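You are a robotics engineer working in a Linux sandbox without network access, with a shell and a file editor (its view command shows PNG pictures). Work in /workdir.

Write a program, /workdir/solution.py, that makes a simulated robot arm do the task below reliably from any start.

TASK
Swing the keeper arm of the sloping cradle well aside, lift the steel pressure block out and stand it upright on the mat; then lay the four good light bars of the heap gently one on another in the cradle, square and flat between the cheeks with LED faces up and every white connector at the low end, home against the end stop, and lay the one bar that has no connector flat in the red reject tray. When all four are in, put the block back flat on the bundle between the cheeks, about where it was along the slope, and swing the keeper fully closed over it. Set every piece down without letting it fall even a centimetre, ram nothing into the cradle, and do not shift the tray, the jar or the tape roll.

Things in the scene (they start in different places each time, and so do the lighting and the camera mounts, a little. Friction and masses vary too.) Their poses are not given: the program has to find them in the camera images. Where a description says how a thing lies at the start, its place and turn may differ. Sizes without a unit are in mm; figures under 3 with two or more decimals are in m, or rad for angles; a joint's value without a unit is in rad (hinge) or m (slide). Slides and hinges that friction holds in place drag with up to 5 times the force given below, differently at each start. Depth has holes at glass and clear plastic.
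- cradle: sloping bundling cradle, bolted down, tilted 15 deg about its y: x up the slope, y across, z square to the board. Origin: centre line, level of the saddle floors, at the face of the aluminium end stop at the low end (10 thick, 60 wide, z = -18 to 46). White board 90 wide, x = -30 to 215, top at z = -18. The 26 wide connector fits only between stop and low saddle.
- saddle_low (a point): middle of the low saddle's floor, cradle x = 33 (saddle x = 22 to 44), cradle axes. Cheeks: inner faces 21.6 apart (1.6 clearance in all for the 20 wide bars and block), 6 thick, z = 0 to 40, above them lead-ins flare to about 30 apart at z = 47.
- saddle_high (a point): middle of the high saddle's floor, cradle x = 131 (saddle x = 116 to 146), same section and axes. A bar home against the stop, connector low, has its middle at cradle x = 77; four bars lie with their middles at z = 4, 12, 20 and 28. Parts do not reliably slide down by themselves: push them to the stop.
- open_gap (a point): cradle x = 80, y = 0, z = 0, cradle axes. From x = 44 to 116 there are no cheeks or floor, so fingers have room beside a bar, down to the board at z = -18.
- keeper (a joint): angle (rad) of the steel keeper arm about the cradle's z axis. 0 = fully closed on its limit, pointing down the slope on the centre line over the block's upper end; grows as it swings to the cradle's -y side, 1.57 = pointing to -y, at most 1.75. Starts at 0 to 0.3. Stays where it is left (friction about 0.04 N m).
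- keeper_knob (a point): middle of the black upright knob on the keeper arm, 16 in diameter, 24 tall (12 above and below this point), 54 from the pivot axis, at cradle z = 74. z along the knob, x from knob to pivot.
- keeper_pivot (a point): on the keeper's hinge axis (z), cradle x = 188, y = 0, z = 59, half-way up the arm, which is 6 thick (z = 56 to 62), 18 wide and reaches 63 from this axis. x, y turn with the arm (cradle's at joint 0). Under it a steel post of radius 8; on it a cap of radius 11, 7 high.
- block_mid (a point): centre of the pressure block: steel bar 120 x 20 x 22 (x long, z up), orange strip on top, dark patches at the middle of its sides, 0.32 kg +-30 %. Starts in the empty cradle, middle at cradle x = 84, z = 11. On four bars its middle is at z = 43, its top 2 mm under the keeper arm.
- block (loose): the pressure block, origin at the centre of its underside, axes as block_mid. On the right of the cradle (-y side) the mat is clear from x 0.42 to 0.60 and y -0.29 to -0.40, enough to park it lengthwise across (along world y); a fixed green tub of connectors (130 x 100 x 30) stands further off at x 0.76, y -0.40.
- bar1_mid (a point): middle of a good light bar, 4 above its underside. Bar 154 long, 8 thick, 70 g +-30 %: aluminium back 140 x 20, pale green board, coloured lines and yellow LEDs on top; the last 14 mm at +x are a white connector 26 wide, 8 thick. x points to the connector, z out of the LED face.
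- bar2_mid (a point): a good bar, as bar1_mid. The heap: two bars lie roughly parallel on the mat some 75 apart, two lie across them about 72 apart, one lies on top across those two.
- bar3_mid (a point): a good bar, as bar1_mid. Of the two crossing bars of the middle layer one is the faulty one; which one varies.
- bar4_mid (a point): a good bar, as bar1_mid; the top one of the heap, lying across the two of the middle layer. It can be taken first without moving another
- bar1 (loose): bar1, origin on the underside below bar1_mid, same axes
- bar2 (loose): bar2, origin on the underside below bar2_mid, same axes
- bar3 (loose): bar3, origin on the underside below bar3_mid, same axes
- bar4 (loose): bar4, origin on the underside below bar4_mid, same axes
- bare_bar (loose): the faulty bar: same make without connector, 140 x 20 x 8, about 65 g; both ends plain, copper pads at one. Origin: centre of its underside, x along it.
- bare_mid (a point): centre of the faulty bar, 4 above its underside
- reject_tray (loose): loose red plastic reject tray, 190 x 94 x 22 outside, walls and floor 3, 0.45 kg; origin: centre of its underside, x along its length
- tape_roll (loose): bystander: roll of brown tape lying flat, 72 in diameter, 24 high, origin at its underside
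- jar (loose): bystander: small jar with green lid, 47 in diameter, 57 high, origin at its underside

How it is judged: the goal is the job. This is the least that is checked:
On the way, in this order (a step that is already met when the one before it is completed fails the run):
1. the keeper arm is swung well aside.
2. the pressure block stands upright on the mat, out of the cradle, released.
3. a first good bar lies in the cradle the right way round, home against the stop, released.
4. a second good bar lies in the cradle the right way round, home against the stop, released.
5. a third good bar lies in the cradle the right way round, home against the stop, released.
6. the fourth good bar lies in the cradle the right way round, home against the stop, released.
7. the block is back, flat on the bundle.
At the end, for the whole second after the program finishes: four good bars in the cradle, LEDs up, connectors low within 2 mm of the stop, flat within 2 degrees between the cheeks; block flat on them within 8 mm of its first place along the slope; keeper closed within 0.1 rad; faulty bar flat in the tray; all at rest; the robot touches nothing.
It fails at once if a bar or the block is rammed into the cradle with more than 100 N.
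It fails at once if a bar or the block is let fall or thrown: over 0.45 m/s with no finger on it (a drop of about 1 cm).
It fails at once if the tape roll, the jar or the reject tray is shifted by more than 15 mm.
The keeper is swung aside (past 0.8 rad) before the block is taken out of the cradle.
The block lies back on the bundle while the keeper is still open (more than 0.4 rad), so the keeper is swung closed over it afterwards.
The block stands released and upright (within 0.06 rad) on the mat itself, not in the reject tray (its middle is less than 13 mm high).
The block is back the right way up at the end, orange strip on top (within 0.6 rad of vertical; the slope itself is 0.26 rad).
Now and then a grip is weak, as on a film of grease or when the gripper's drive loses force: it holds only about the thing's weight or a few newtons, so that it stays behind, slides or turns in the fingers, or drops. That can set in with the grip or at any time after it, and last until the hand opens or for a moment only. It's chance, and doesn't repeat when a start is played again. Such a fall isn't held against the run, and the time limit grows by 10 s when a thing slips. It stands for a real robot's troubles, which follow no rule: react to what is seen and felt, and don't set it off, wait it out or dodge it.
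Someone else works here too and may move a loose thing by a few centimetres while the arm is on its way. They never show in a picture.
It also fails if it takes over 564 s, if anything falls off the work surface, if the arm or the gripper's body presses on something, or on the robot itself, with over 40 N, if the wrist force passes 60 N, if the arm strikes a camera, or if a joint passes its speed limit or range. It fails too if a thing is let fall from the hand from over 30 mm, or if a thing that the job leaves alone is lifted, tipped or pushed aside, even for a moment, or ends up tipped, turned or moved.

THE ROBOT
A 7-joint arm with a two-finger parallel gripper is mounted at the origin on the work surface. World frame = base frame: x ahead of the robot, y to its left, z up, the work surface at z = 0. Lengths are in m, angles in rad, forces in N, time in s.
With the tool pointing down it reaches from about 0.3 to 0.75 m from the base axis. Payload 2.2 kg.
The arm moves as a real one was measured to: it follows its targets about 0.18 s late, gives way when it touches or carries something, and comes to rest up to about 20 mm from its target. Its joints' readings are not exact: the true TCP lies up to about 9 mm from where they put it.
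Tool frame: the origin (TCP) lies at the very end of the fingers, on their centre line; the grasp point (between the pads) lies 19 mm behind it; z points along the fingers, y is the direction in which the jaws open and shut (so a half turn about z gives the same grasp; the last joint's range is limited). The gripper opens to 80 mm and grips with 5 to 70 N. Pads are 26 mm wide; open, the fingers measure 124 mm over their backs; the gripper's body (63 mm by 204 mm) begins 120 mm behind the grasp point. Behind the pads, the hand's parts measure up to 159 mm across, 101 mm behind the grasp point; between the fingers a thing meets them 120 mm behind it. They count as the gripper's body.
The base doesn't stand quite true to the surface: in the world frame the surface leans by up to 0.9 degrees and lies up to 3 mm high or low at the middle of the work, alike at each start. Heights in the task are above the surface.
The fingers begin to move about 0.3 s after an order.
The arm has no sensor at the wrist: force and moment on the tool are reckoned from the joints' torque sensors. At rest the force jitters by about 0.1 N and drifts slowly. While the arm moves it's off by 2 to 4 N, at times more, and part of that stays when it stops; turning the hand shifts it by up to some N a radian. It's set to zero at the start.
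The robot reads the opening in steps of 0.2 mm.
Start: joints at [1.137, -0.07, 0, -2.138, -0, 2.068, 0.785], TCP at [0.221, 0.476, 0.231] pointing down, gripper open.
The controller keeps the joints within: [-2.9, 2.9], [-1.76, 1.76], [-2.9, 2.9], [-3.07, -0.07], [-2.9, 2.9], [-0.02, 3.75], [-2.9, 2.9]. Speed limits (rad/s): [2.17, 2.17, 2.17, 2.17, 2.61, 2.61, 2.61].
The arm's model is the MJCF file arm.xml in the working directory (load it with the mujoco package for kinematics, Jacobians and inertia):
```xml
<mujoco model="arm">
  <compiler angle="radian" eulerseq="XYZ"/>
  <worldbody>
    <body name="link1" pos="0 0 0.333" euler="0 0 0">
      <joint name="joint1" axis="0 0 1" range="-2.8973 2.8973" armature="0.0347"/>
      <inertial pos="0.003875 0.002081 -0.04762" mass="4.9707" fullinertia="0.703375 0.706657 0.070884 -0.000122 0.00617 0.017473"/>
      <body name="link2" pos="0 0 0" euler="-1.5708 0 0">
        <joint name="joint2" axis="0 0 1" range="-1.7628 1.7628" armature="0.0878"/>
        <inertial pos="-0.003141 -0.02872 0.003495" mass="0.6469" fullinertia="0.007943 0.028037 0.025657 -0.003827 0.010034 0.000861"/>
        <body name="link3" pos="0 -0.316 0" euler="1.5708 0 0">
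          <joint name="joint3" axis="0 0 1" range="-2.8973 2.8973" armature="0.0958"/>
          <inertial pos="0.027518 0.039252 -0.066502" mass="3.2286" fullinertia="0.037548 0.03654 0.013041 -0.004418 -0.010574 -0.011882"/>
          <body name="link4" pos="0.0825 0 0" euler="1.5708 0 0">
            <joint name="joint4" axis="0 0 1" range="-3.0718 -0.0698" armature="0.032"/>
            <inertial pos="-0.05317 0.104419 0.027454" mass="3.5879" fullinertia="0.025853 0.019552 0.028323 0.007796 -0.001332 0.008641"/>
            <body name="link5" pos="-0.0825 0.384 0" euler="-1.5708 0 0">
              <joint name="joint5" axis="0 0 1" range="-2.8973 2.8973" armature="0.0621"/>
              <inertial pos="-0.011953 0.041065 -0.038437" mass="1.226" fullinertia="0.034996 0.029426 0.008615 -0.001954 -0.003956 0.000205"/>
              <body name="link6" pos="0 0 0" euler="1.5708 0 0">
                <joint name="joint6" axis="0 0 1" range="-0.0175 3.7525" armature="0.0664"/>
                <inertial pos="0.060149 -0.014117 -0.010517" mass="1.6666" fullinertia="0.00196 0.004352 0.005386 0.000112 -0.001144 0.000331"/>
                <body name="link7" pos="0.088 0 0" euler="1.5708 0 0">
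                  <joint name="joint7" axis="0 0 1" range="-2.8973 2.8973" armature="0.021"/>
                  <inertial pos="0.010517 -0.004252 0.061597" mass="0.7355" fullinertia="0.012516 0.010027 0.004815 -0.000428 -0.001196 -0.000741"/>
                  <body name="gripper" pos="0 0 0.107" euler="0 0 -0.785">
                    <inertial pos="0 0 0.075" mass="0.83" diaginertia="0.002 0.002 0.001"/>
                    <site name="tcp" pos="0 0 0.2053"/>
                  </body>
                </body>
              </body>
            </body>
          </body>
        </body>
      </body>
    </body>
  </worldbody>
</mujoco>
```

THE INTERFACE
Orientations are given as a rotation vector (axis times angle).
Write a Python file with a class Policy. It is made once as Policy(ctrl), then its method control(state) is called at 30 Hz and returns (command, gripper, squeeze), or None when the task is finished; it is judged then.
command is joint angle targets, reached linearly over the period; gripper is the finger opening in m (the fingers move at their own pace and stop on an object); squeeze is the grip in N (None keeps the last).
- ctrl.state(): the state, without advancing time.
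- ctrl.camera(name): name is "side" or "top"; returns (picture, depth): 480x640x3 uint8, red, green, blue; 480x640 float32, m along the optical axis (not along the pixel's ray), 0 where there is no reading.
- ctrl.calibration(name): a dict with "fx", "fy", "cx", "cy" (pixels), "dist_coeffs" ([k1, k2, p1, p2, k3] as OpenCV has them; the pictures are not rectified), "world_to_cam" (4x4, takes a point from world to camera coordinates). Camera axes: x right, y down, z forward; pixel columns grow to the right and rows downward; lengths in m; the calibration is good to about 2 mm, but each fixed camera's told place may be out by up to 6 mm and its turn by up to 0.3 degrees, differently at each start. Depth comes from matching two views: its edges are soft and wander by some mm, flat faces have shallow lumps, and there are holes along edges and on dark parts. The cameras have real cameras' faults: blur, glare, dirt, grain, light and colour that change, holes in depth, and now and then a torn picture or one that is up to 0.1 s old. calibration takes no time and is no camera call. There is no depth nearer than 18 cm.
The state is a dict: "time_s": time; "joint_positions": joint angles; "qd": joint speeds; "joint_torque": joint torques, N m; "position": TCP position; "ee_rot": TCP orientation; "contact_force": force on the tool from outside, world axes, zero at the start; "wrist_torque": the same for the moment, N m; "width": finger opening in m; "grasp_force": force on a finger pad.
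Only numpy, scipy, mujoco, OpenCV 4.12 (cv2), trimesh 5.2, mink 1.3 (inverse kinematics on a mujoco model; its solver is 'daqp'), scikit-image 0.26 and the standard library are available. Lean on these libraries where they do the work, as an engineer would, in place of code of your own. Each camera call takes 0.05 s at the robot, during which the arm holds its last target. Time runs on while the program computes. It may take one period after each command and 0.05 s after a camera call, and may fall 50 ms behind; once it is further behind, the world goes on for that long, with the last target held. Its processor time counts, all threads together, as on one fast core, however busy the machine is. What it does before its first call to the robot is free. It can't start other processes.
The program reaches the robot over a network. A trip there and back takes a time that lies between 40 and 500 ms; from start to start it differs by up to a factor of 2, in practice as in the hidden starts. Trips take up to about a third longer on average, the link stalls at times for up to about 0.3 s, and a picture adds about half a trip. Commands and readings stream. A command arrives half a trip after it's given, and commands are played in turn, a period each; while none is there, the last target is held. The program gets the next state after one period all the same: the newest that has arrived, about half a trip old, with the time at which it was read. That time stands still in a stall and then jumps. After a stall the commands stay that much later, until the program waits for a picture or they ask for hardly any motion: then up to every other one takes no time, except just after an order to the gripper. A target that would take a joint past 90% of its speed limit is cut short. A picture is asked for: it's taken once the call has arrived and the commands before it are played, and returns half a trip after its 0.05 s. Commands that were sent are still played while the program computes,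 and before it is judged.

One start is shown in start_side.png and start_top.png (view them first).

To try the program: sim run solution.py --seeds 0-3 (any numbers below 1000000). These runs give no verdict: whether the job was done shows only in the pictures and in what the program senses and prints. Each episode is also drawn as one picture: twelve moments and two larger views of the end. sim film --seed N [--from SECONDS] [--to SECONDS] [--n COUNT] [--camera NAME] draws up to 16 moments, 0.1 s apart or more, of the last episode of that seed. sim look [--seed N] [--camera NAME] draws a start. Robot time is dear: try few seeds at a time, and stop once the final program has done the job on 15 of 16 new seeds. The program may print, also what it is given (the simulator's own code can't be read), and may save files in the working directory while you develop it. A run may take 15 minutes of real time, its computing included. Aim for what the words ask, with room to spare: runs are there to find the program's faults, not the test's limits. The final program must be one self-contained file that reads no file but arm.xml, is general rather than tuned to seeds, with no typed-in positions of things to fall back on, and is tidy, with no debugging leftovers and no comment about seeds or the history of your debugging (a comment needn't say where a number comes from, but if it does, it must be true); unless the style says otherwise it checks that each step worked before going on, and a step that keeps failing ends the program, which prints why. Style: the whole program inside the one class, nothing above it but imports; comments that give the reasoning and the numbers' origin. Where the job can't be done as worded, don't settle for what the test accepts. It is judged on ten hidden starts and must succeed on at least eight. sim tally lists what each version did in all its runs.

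View /workdir/start_side.png

View /workdir/start_top.png

```bash
cd /workdir; ls -la; sim --help; sim run --help; sim film --help; sim look --help; nproc; free -g; python -V
```

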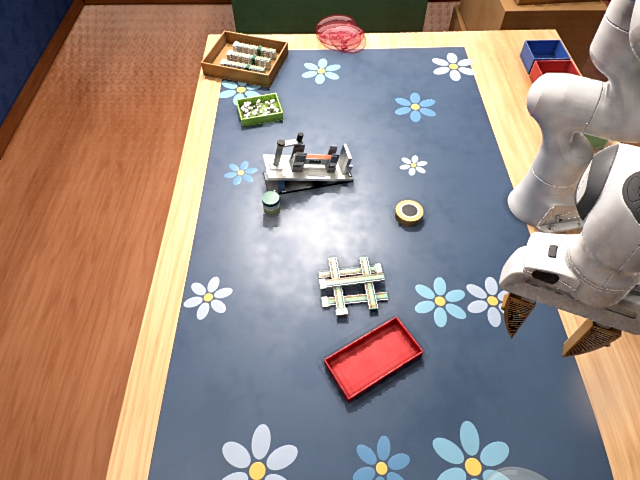

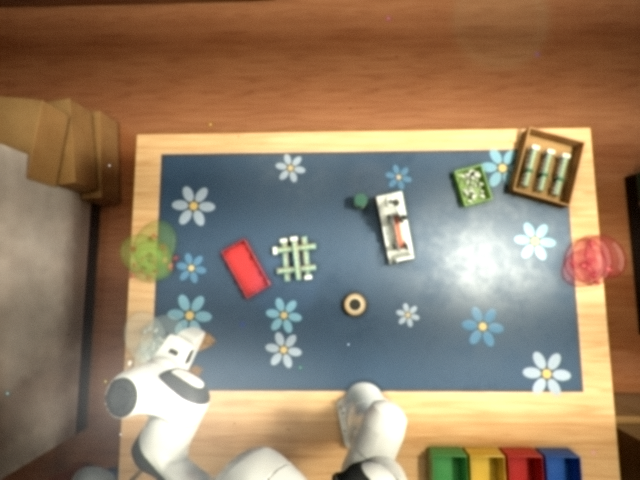

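```text
total 836
drwxr-xr-x  3 agent agent   4096 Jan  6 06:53 .
drwxr-xr-x 23 root  root    4096 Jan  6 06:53 ..
-rw-r--r--  1 agent agent   2540 Jan  1  1970 arm.xml
drwxr-xr-x  2 agent agent   4096 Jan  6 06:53 pics
-rw-r--r--  1 agent agent 426154 Jan  1  1970 start_side.png
-rw-r--r--  1 agent agent 408309 Jan  1  1970 start_top.png
usage: sim [-h] {run,look,film,tally} ...

positional arguments:
  {run,look,film,tally}

options:
  -h, --help            show this help message and exit
usage: sim run [-h] [--seeds SEEDS] [--film] program

positional arguments:
  program

options:
  -h, --help     show this help message and exit
  --seeds SEEDS
  --film
usage: sim film [-h] [--seed SEED] [--from START] [--to STOP] [--n N]
                [--camera CAMERA]

options:
  -h, --help       show this help message and exit
  --seed SEED
  --from START
  --to STOP
  --n N
  --camera CAMERA
usage: sim look [-h] [--seed SEED] [--camera CAMERA]

options:
  -h, --help       show this help message and exit
  --seed SEED
  --camera CAMERA
4
               total        used        free      shared  buff/cache   available
Mem:               7           0           6           0           0           7
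Swap:              0           0           0
Python 3.13.15
```

```bash
cd /workdir; mkdir -p data; cat > cap.py <<'E'
import numpy as np, pickle, time, os
class Policy:
    def __init__(s, ctrl):
        s.c=ctrl
        d={'side':[], 'top':[]}
        print(ctrl.state())
        for n in ('side','top'):
            d['cal_'+n]=ctrl.calibration(n); print(d['cal_'+n])
            for i in range(6):
                d[n].append(ctrl.camera(n)); print(n, ctrl.state()['time_s'])
        k=len([f for f in os.listdir('data') if f.startswith('cap')])
        pickle.dump(d,open(f'data/cap{k}_{os.getpid()}.pkl','wb'))
    def control(s,st):
        return None
E
time sim run cap.py --seeds 0-3; ls data pics; cat arm.xml | head -5
```

```text
seed 0: ran (9.11 s)
  peaks (forces smoothed over 0.04 s; joint_speed as a share of its limit): {'wrist_N': 0.06, 'joint_speed': 0.0}
  printed:
    {'time_s': 0.0, 'joint_positions': array([ 1.13699837e+00, -6.68143957e-02,  3.36631171e-06, -2.13860206e+00,
           -5.44969664e-08,  2.06782993e+00,  7.85003515e-01]), 'qd': array([-0.00407488, -0.00145935, -0.0033725 , -0.00020898,  0.00166931,
            0.00586174,  0.00068908]), 'joint_torque': array([-1.72071985e-01, -2.81971951e+01, -2.15225560e-01,  2.30541459e+01,
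            5.61072740e-01,  2.49821500e+00, -8.44824636e-03]), 'position': array([0.22042054, 0.47584227, 0.22908511]), 'ee_rot': array([ 2.64565193,  1.69018289, -0.00523515]), 'contact_force': array([0., 0., 0.]), 'wrist_torque': array([-0.00416561, -0.00269447, -0.00626574]), 'grasp_force': 0.0, 'width': 0.08052000000000001}
    {'fx': 479.2, 'fy': 479.2, 'cx': 321.4, 'cy': 210.7, 'dist_coeffs': array([ 0.16, -0.22,  0.  ,  0.  ,  0.  ]), 'world_to_cam': array([[-0.99978883,  0.00154589,  0.0204918 ,  0.5652425 ],
           [-0.01196899,  0.76677173, -0.64180827,  0.00911904],
           [-0.0167047 , -0.64191801, -0.7665913 ,  1.28968976],
           [ 0.        ,  0.        ,  0.        ,  1.        ]])}
    side 0.4333
    side 1.0917
    side 1.725
    side 2.3417
    side 2.975
    side 3.5917
    {'fx': 348.1066666666666, 'fy': 348.1066666666666, 'cx': 328.3533333333333, 'cy': 240.67333333333332, 'dist_coeffs': array([0., 0., 0., 0., 0.]), 'world_to_cam': array([[-0.00731342, -0.9999695 ,  0.00274205,  0.09022508],
           [-0.99180319,  0.00690383, -0.12758829,  0.57616392],
           [ 0.12756546, -0.00365268, -0.99182343,  1.17898575],
           [ 0.        ,  0.        ,  0.        ,  1.        ]])}
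    top 4.2083
    top 5.0
    top 5.6583
    top 6.2583
    top 6.9167
    top 7.625
seed 1: ran (10.75 s)
  peaks (forces smoothed over 0.04 s; joint_speed as a share of its limit): {'wrist_N': 0.06, 'joint_speed': 0.0}
  printed:
    {'time_s': 0.0, 'joint_positions': array([ 1.13700045e+00, -6.68124879e-02,  4.63174526e-07, -2.13860413e+00,
            5.33562069e-07,  2.06783544e+00,  7.84999401e-01]), 'qd': array([-3.49867234e-03,  3.99841748e-06,  4.14519837e-03,  3.19981623e-03,
            2.16392260e-03,  2.87079600e-03,  1.81796384e-03]), 'joint_torque': array([-1.68854067e-01, -2.81732507e+01, -2.03714629e-01,  2.30826490e+01,
            5.82402079e-01,  2.50741132e+00, -8.82315077e-03]), 'position': array([0.22042106, 0.47584274, 0.22908362]), 'ee_rot': array([ 2.64565059,  1.69018765, -0.00523374]), 'contact_force': array([0., 0., 0.]), 'wrist_torque': array([ 0.0061831 , -0.01414664,  0.00418543]), 'grasp_force': 0.0, 'width': 0.08052000000000001}
    {'fx': 479.2, 'fy': 479.2, 'cx': 321.4, 'cy': 210.7, 'dist_coeffs': array([ 0.16, -0.22,  0.  ,  0.  ,  0.  ]), 'world_to_cam': array([[-0.99919986,  0.0392811 , -0.00752592,  0.56069382],
           [ 0.03505627,  0.76957488, -0.63759357, -0.02675245],
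           [-0.01925362, -0.63734723, -0.77033616,  1.31135144],
           [ 0.        ,  0.        ,  0.        ,  1.        ]])}
    side 0.5333
    side 1.3917
    side 2.1833
    side 3.0333
    side 3.8417
    side 4.5917
    {'fx': 348.1066666666666, 'fy': 348.1066666666666, 'cx': 328.3533333333333, 'cy': 240.67333333333332, 'dist_coeffs': array([0., 0., 0., 0., 0.]), 'world_to_cam': array([[-2.00130281e-02, -9.99796075e-01, -2.69931094e-03,
             1.12623067e-01],
           [-9.90434192e-01,  2.01941619e-02, -1.36500212e-01,
             5.70921113e-01],
           [ 1.36526887e-01, -5.82927388e-05, -9.90636364e-01,
             1.19673890e+00],
           [ 0.00000000e+00,  0.00000000e+00,  0.00000000e+00,
             1.00000000e+00]])}
    top 5.3917
    top 6.175
    top 6.9333
    top 7.6667
    top 8.4167
    top 9.2
seed 2: ran (10.91 s)
  peaks (forces smoothed over 0.04 s; joint_speed as a share of its limit): {'wrist_N': 0.06, 'joint_speed': 0.0}
  printed:
    {'time_s': 0.0, 'joint_positions': array([ 1.13700325e+00, -6.68124167e-02,  1.80204968e-06, -2.13860225e+00,
           -1.73129440e-06,  2.06783711e+00,  7.85000788e-01]), 'qd': array([ 0.00232177,  0.00157615,  0.00225221, -0.00308162,  0.0016775 ,
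            0.00086025,  0.00059994]), 'joint_torque': array([ -0.17250395, -28.19522896,  -0.23950138,  23.05388473,
             0.56763255,   2.49984007,  -0.03434787]), 'position': array([0.22042013, 0.47584462, 0.2290846 ]), 'ee_rot': array([ 2.64564745,  1.69019279, -0.00522738]), 'contact_force': array([0., 0., 0.]), 'wrist_torque': array([ 0.00155719,  0.00812397, -0.00442462]), 'grasp_force': 0.0, 'width': 0.08052000000000001}
    {'fx': 479.2, 'fy': 479.2, 'cx': 321.4, 'cy': 210.7, 'dist_coeffs': array([ 0.16, -0.22,  0.  ,  0.  ,  0.  ]), 'world_to_cam': array([[-9.99919573e-01, -1.03597090e-02,  7.31606730e-03,
             5.84019966e-01],
           [-1.26455497e-02,  7.70329058e-01, -6.37521162e-01,
             1.13152627e-02],
           [ 9.68754512e-04, -6.37562404e-01, -7.70398107e-01,
             1.31903092e+00],
           [ 0.00000000e+00,  0.00000000e+00,  0.00000000e+00,
             1.00000000e+00]])}
    side 0.5333
    side 1.3
    side 2.0
    side 2.8083
    side 3.7083
    side 4.5167
    {'fx': 348.1066666666666, 'fy': 348.1066666666666, 'cx': 328.3533333333333, 'cy': 240.67333333333332, 'dist_coeffs': array([0., 0., 0., 0., 0.]), 'world_to_cam': array([[ 0.01465833, -0.99951271,  0.02755874,  0.07697596],
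           [-0.99114057, -0.0181632 , -0.13156924,  0.58121033],
           [ 0.13200568, -0.025386  , -0.99092384,  1.20558753],
           [ 0.        ,  0.        ,  0.        ,  1.        ]])}
    top 5.3
    top 6.1583
    top 6.9667
    top 7.7167
    top 8.4833
    top 9.3583
seed 3: ran (11.79 s)
  peaks (forces smoothed over 0.04 s; joint_speed as a share of its limit): {'wrist_N': 0.06, 'joint_speed': 0.0}
  printed:
    {'time_s': 0.0, 'joint_positions': array([ 1.13700123e+00, -6.68127912e-02, -2.77155327e-07, -2.13860249e+00,
            3.33533021e-06,  2.06783434e+00,  7.85001444e-01]), 'qd': array([ 2.64966563e-04,  2.35382478e-03, -8.86773503e-04, -2.16417817e-03,
           -2.31522006e-04, -2.51767278e-03,  8.60879510e-05]), 'joint_torque': array([-1.48194175e-01, -2.81850039e+01, -2.27000290e-01,  2.30320175e+01,
            5.67010045e-01,  2.51373799e+00, -3.82585868e-03]), 'position': array([0.2204206 , 0.47584337, 0.22908445]), 'ee_rot': array([ 2.64565557,  1.69018462, -0.00523474]), 'contact_force': array([0., 0., 0.]), 'wrist_torque': array([-0.00411512, -0.00572076, -0.00874804]), 'grasp_force': 0.0, 'width': 0.08052000000000001}
    {'fx': 479.2, 'fy': 479.2, 'cx': 321.4, 'cy': 210.7, 'dist_coeffs': array([ 0.16, -0.22,  0.  ,  0.  ,  0.  ]), 'world_to_cam': array([[-0.99992513,  0.00370811,  0.01166119,  0.55168412],
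           [-0.00497518,  0.74745535, -0.66429341,  0.02555666],
           [-0.01117949, -0.6643017 , -0.74738094,  1.30213753],
           [ 0.        ,  0.        ,  0.        ,  1.        ]])}
    side 0.5833
    side 1.5417
    side 2.3667
    side 3.2417
    side 4.0833
    side 5.0
    {'fx': 348.1066666666666, 'fy': 348.1066666666666, 'cx': 328.3533333333333, 'cy': 240.67333333333332, 'dist_coeffs': array([0., 0., 0., 0., 0.]), 'world_to_cam': array([[ 0.0232563 , -0.99970508, -0.00699243,  0.10017912],
           [-0.99453395, -0.02242272, -0.10197766,  0.55824605],
           [ 0.1017908 ,  0.00932584, -0.99476211,  1.21859109],
           [ 0.        ,  0.        ,  0.        ,  1.        ]])}
    top 5.9417
    top 6.8083
    top 7.6417
    top 8.5
    top 9.3583
    top 10.2333
4 run
data:
cap0_916.pkl
cap1_913.pkl
cap2_917.pkl
cap3_911.pkl

pics:
<mujoco model="arm">
  <compiler angle="radian" eulerseq="XYZ"/>
  <worldbody>
    <body name="link1" pos="0 0 0.333" euler="0 0 0">
      <joint name="joint1" axis="0 0 1" range="-2.8973 2.8973" armature="0.0347"/>

real	0m36.374s
user	0m0.040s
sys	0m0.013s
```

```bash
cd /workdir; cat > v.py <<'E'
import numpy as np, cv2, pickle, glob
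def load(k): return pickle.load(open(glob.glob(f'data/cap{k}_*')[0],'rb'))
def cloud(cal,dep):
    K=np.array([[cal['fx'],0,cal['cx']],[0,cal['fy'],cal['cy']],[0,0,1]])
    u,v=np.meshgrid(np.arange(640.),np.arange(480.))
    n=cv2.undistortPoints(np.stack([u,v],-1).reshape(-1,1,2),K,cal['dist_coeffs']).reshape(480,640,2)
    P=np.concatenate([n,np.ones((480,640,1))],-1)*dep[...,None]
    T=np.linalg.inv(cal['world_to_cam'])
    return P@T[:3,:3].T+T[:3,3]
def up(a,s): return cv2.resize(a,None,fx=s,fy=s,interpolation=cv2.INTER_CUBIC)
def hm(z,lo,hi,valid):
    c=cv2.applyColorMap(np.clip((z-lo)/(hi-lo)*255,0,255).astype(np.uint8),cv2.COLORMAP_TURBO); c[~valid]=0; return c
E
cat > a.py <<'E'
from v import *
rows=[]
for k in range(4):
    d=load(k)
    r=[]
    for n in ('side','top'):
        im,dep=d[n][0]; r.append(im[...,::-1])
    P=cloud(d['cal_side'],d['side'][0][1]); r.append(hm(P[...,2],-.01,.1,d['side'][0][1]>0))
    rows.append(np.hstack(r))
    print(np.linalg.inv(d['cal_side']['world_to_cam'])[:3,3],np.linalg.inv(d['cal_top']['world_to_cam'])[:3,3])
cv2.imwrite('o.png',np.vstack(rows))
d=load(0)
im,dep=d['side'][0]; P=cloud(d['cal_side'],dep)
avg=np.mean([x[0] for x in d['side']],0).astype(np.uint8)
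D=np.array([x[1] for x in d['side']]); D[D==0]=np.nan; md=np.nan_to_num(np.nanmedian(D,0)); Pm=cloud(d['cal_side'],md)
sl=(slice(110,340),slice(240,420))
cv2.imwrite('o2.png',np.vstack([np.hstack([up(im[sl][...,::-1],4),up(avg[sl][...,::-1],4)]),np.hstack([up(hm(P[...,2],-.01,.1,dep>0)[sl],4),up(hm(Pm[...,2],-.01,.1,md>0)[sl],4)])]))
E
python a.py 2>/dev/null
```

View /workdir/o.png

View /workdir/o2.png

```text
[0.58283827 0.83829833 1.01911991] [0.41578839 0.11810014 1.26899346]
[0.58643129 0.83434956 0.99734399] [0.40432668 0.10114059 1.26376793]
[0.5663272  0.843864   0.98373661] [0.42882349 0.10130259 1.26983737]
[0.58677617 0.82000905 0.98293479] [0.42170321 0.09055105 1.24261005]
```

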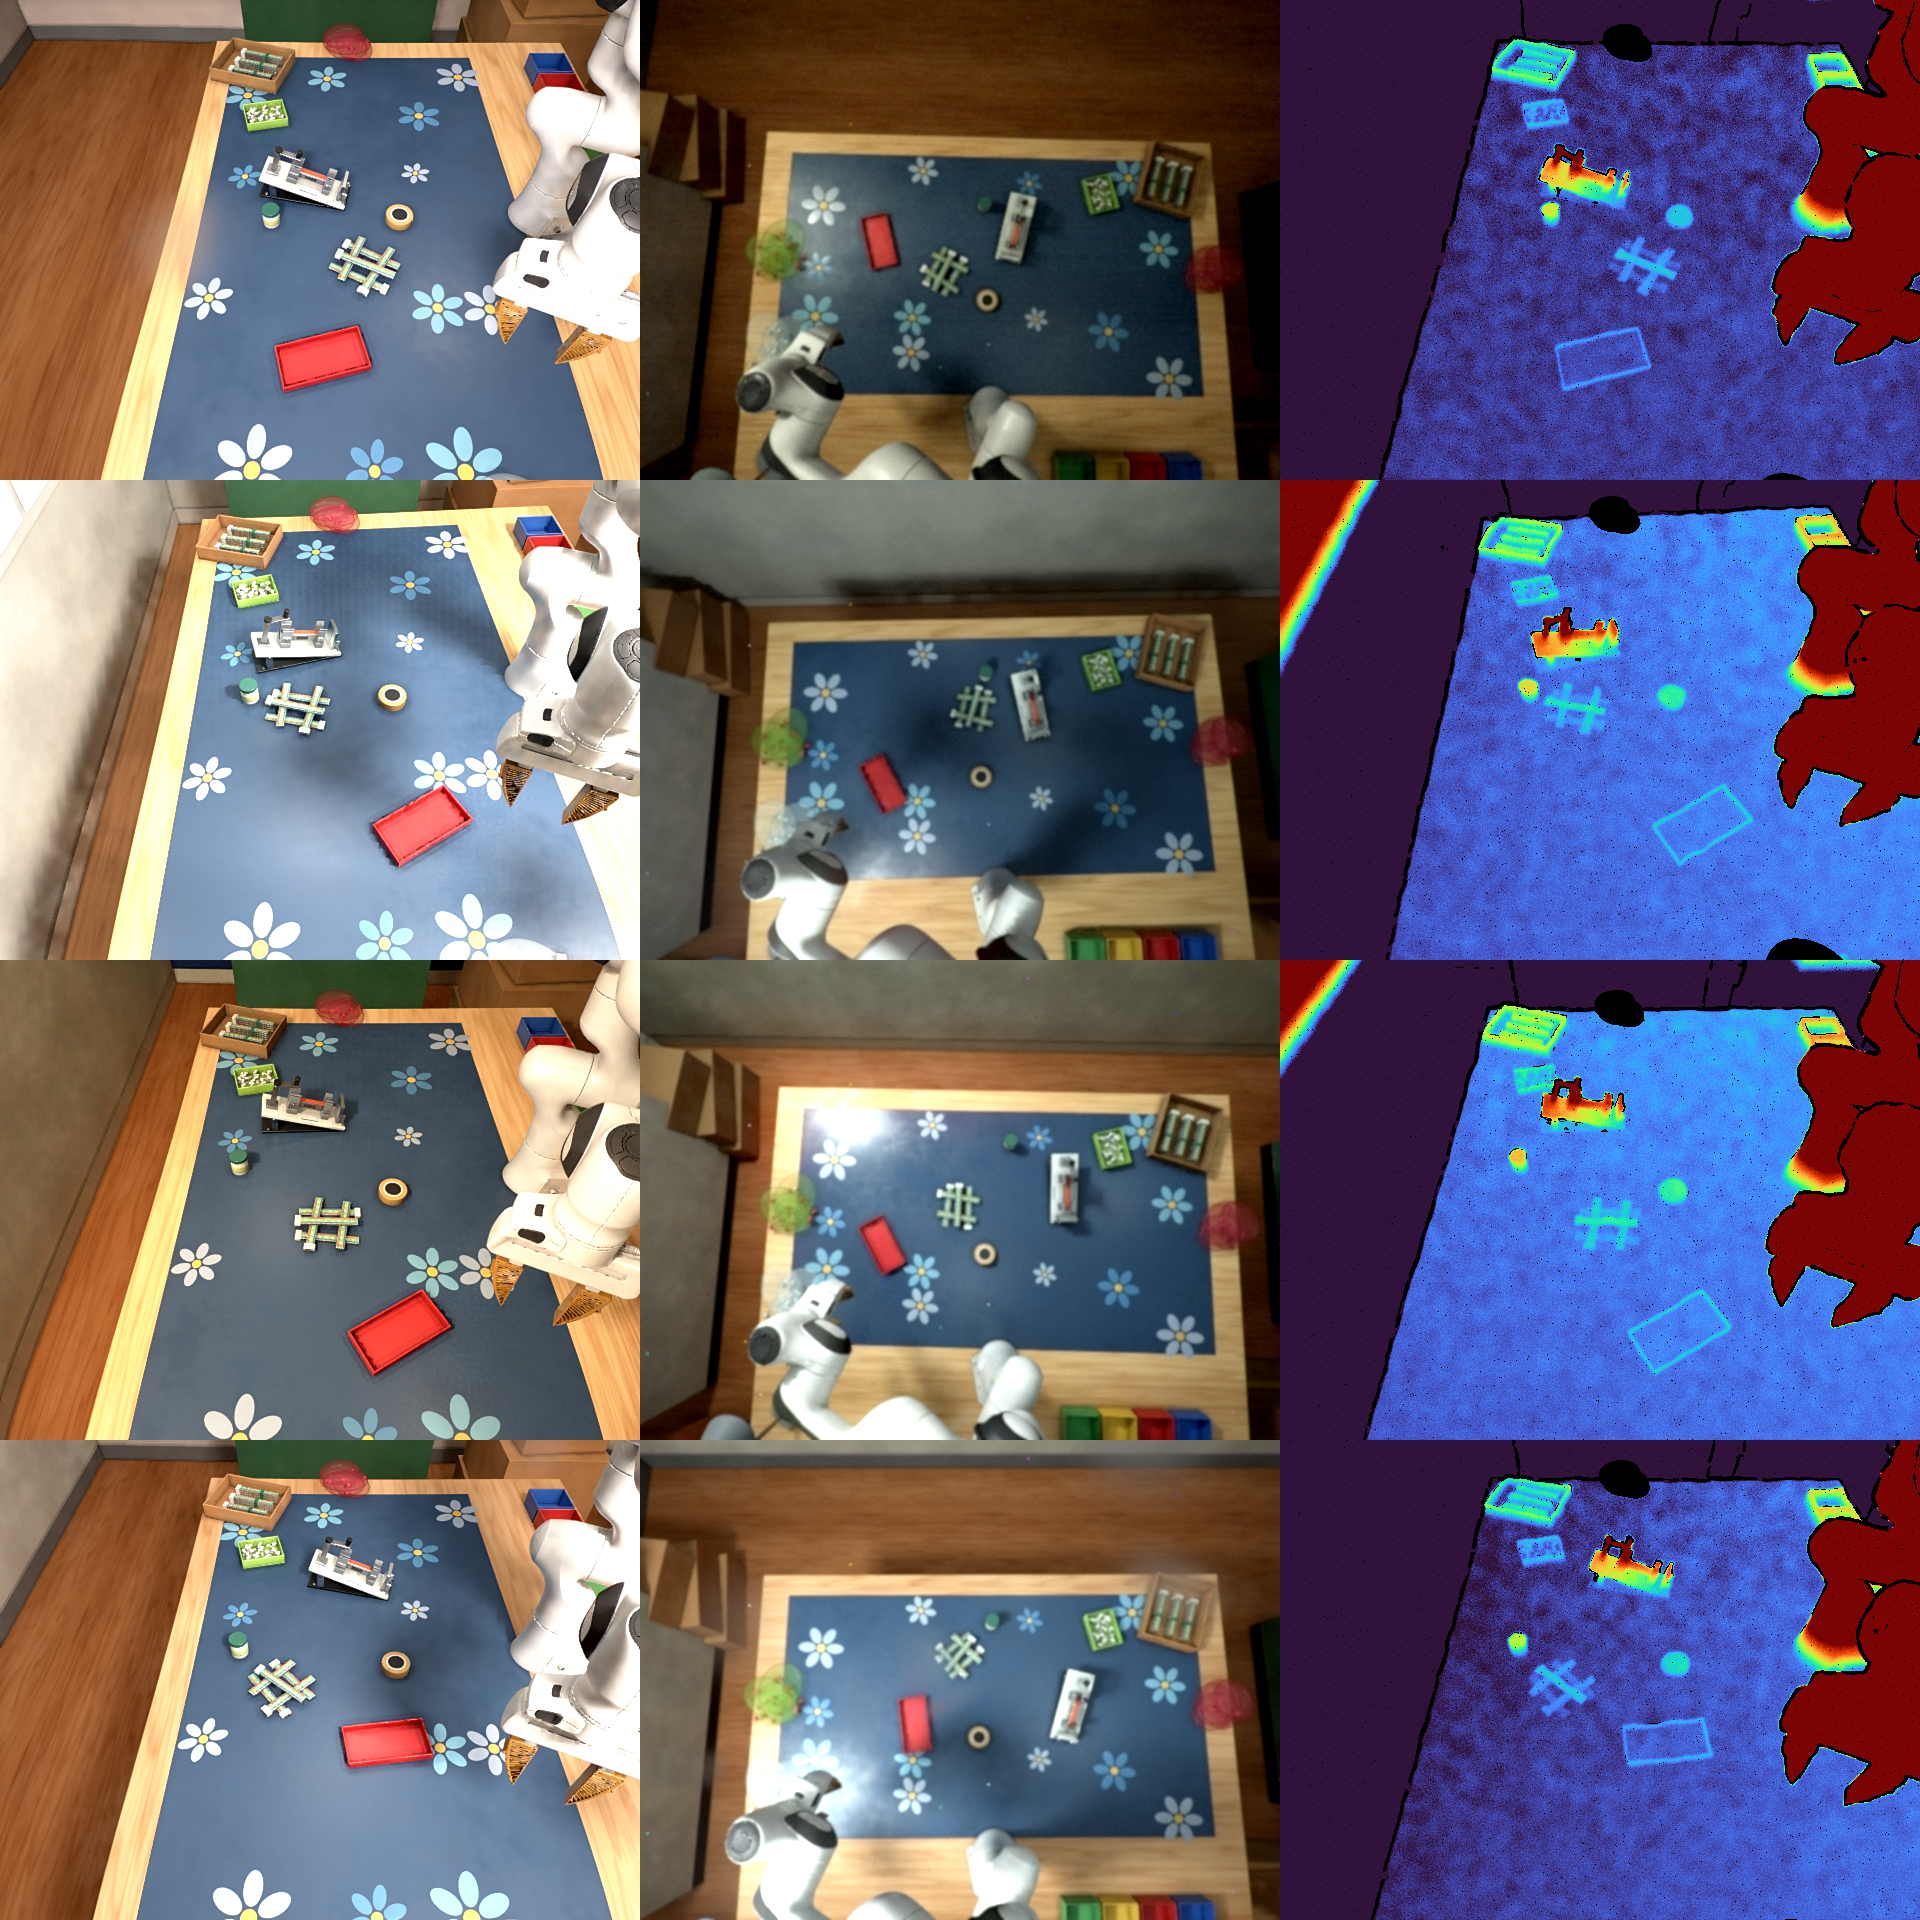

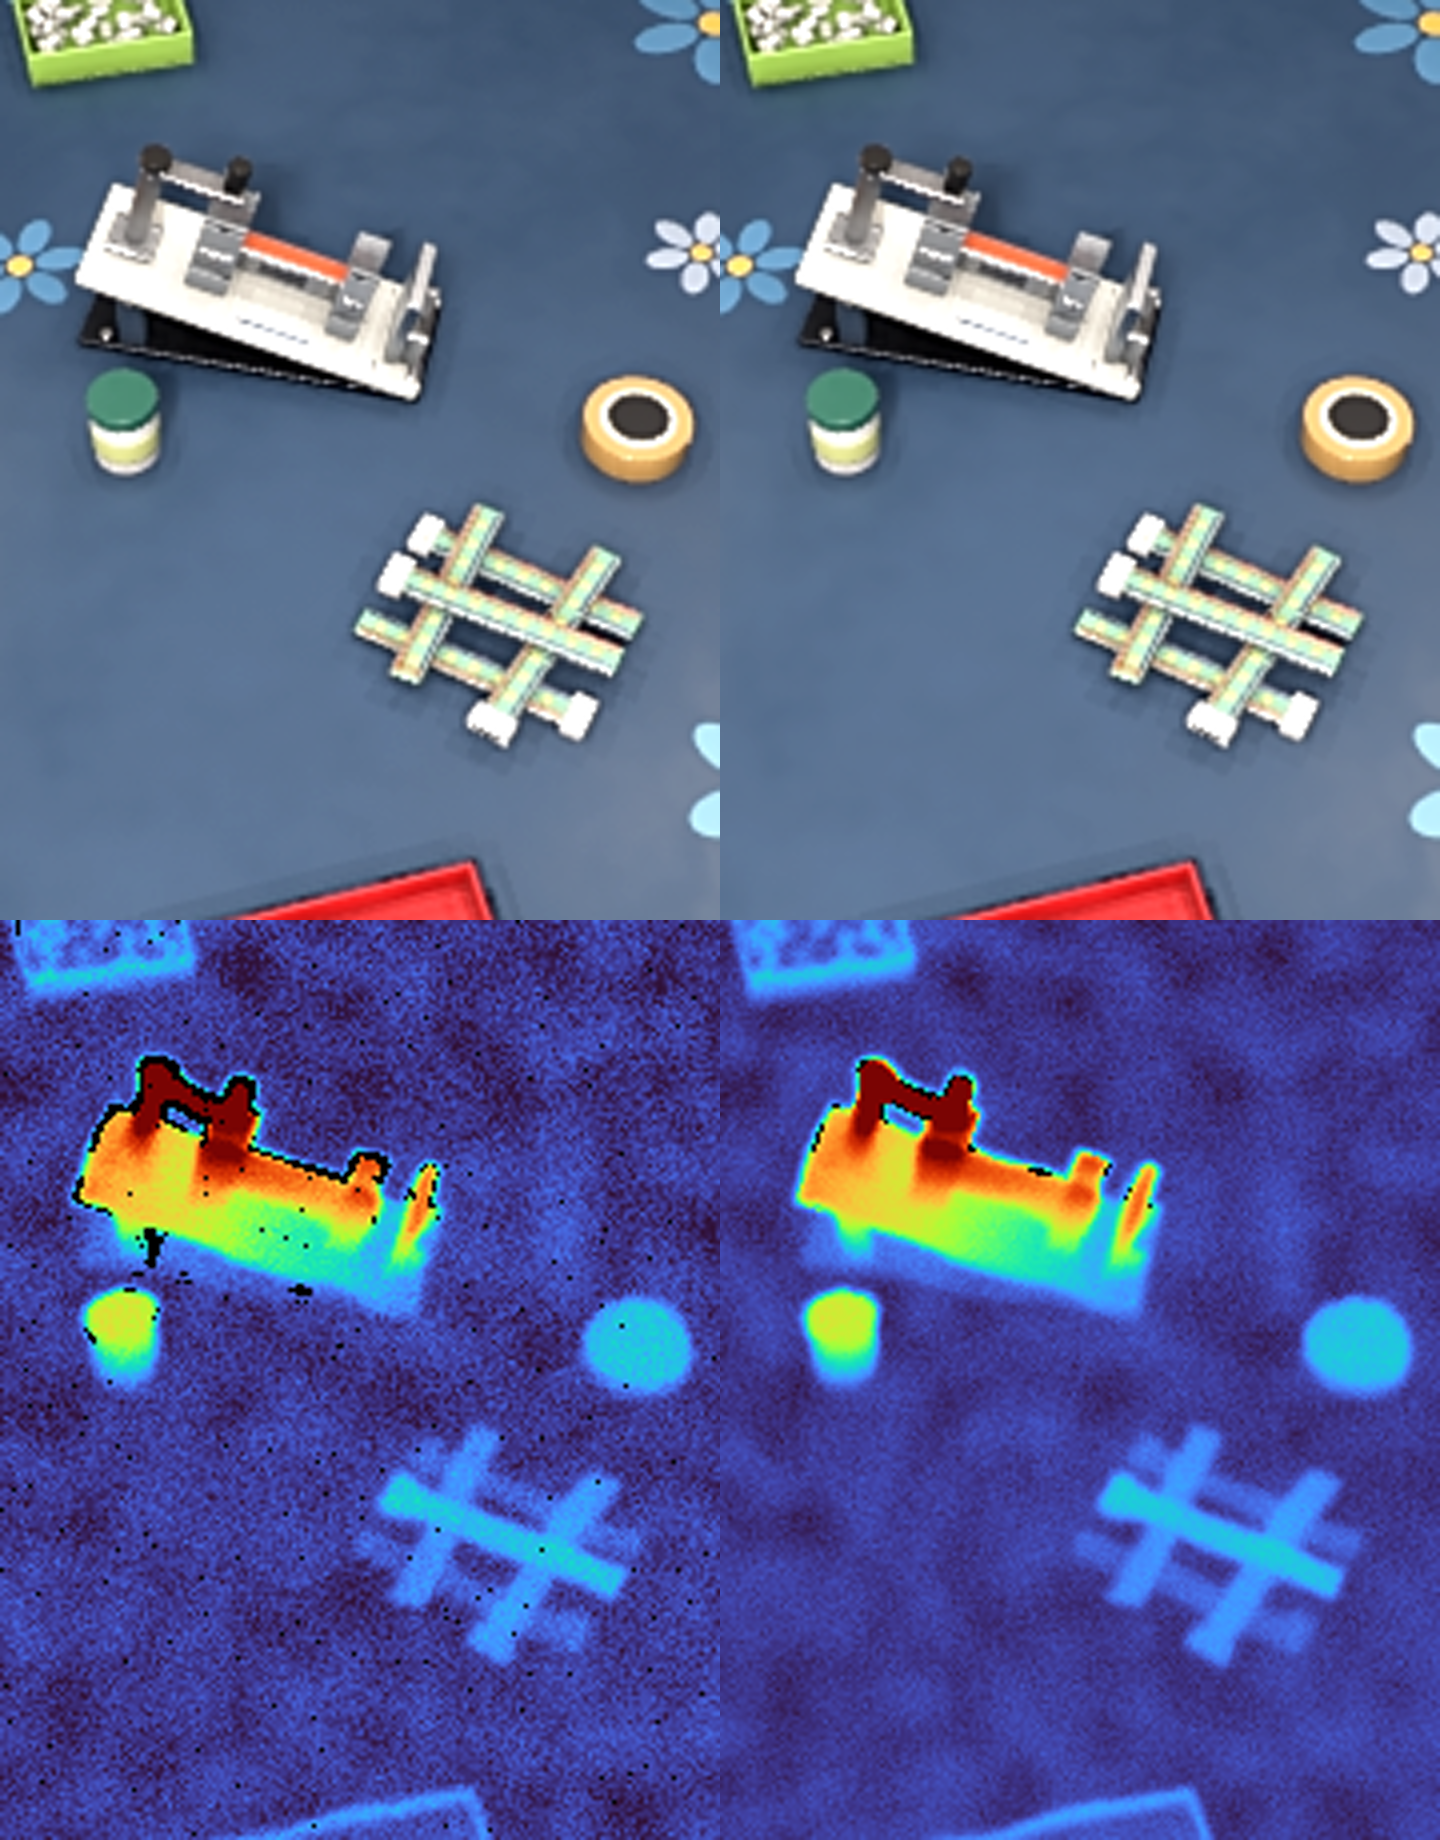

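```bash
cd /workdir; cat >> v.py <<'E'
def proj(cal,P):
    T=cal['world_to_cam']; Q=P@T[:3,:3].T+T[:3,3]; x=Q[...,0]/Q[...,2]; y=Q[...,1]/Q[...,2]; r=x*x+y*y; k=cal['dist_coeffs']; f=1+k[0]*r+k[1]*r*r
    return np.stack([cal['fx']*x*f+cal['cx'],cal['fy']*y*f+cal['cy']],-1)
def med(fr):
    D=np.array([x[1] for x in fr]); D[D==0]=np.nan; return np.median([x[0] for x in fr],0).astype(np.uint8),np.nan_to_num(np.nanmedian(D,0))
def ortho(cal,im,z,x0=.25,x1=.85,y0=-.45,y1=.55,s=.001):
    X,Y=np.meshgrid(np.arange(x1,x0,-s),np.arange(y1,y0,-s),indexing='ij')
    uv=proj(cal,np.stack([X,Y,X*0+z],-1)).astype(np.float32)
    return cv2.remap(im,uv[...,0],uv[...,1],cv2.INTER_CUBIC)
E
cat > a.py <<'E'
from v import *
rows=[]
for k in range(4):
    d=load(k)
    for n in ('side','top'):
        im,dep=med(d[n]); P=cloud(d['cal_'+n],dep)
        m=(dep>0)&(P[...,0]>.25)&(P[...,0]<.8)&(abs(P[...,1])<.5)&(P[...,2]<.03)
        Q=P[m]; w=np.ones(len(Q),bool)
        for i in range(5):
            A=np.c_[Q[:,0]-.55,Q[:,1],np.ones(len(Q))]; c=np.linalg.lstsq(A[w],Q[w,2],rcond=None)[0]; r=Q[:,2]-A@c; w=abs(r)<2.5*r[w].std()
        print(k,n,c*1000,r[w].std()*1000)
    im,dep=med(d['top']); P=cloud(d['cal_top'],dep); sl=(slice(160,340),slice(200,480))
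    rows.append(np.hstack([up(im[sl][...,::-1],3),up(hm(P[...,2],-.02,.12,dep>0)[sl],3)]))
cv2.imwrite('o.png',np.vstack(rows[:3]))
E
python a.py 2>/dev/null
```

View /workdir/o.png

```text
0 side [-0.55497589  2.08140836 -4.03370881] 1.5136156845375552
0 top [-2.88774966 -0.04432726  4.53802942] 1.9339771035923161
1 side [-8.715509   -0.85859747  4.46043237] 1.3726932897920663
1 top [-7.57515758  4.26253519 -2.00220785] 1.9601806047676333
2 side [-6.13029435 -5.1650108   6.82074357] 1.4185163055683754
2 top [-6.07602378 -3.82862937  6.68722522] 1.9190251704332844
3 side [-11.34576516   1.30231527  -2.48832597] 1.3711362141095935
3 top [-7.05602178  1.02404834  8.63659692] 1.8455228523522735
```

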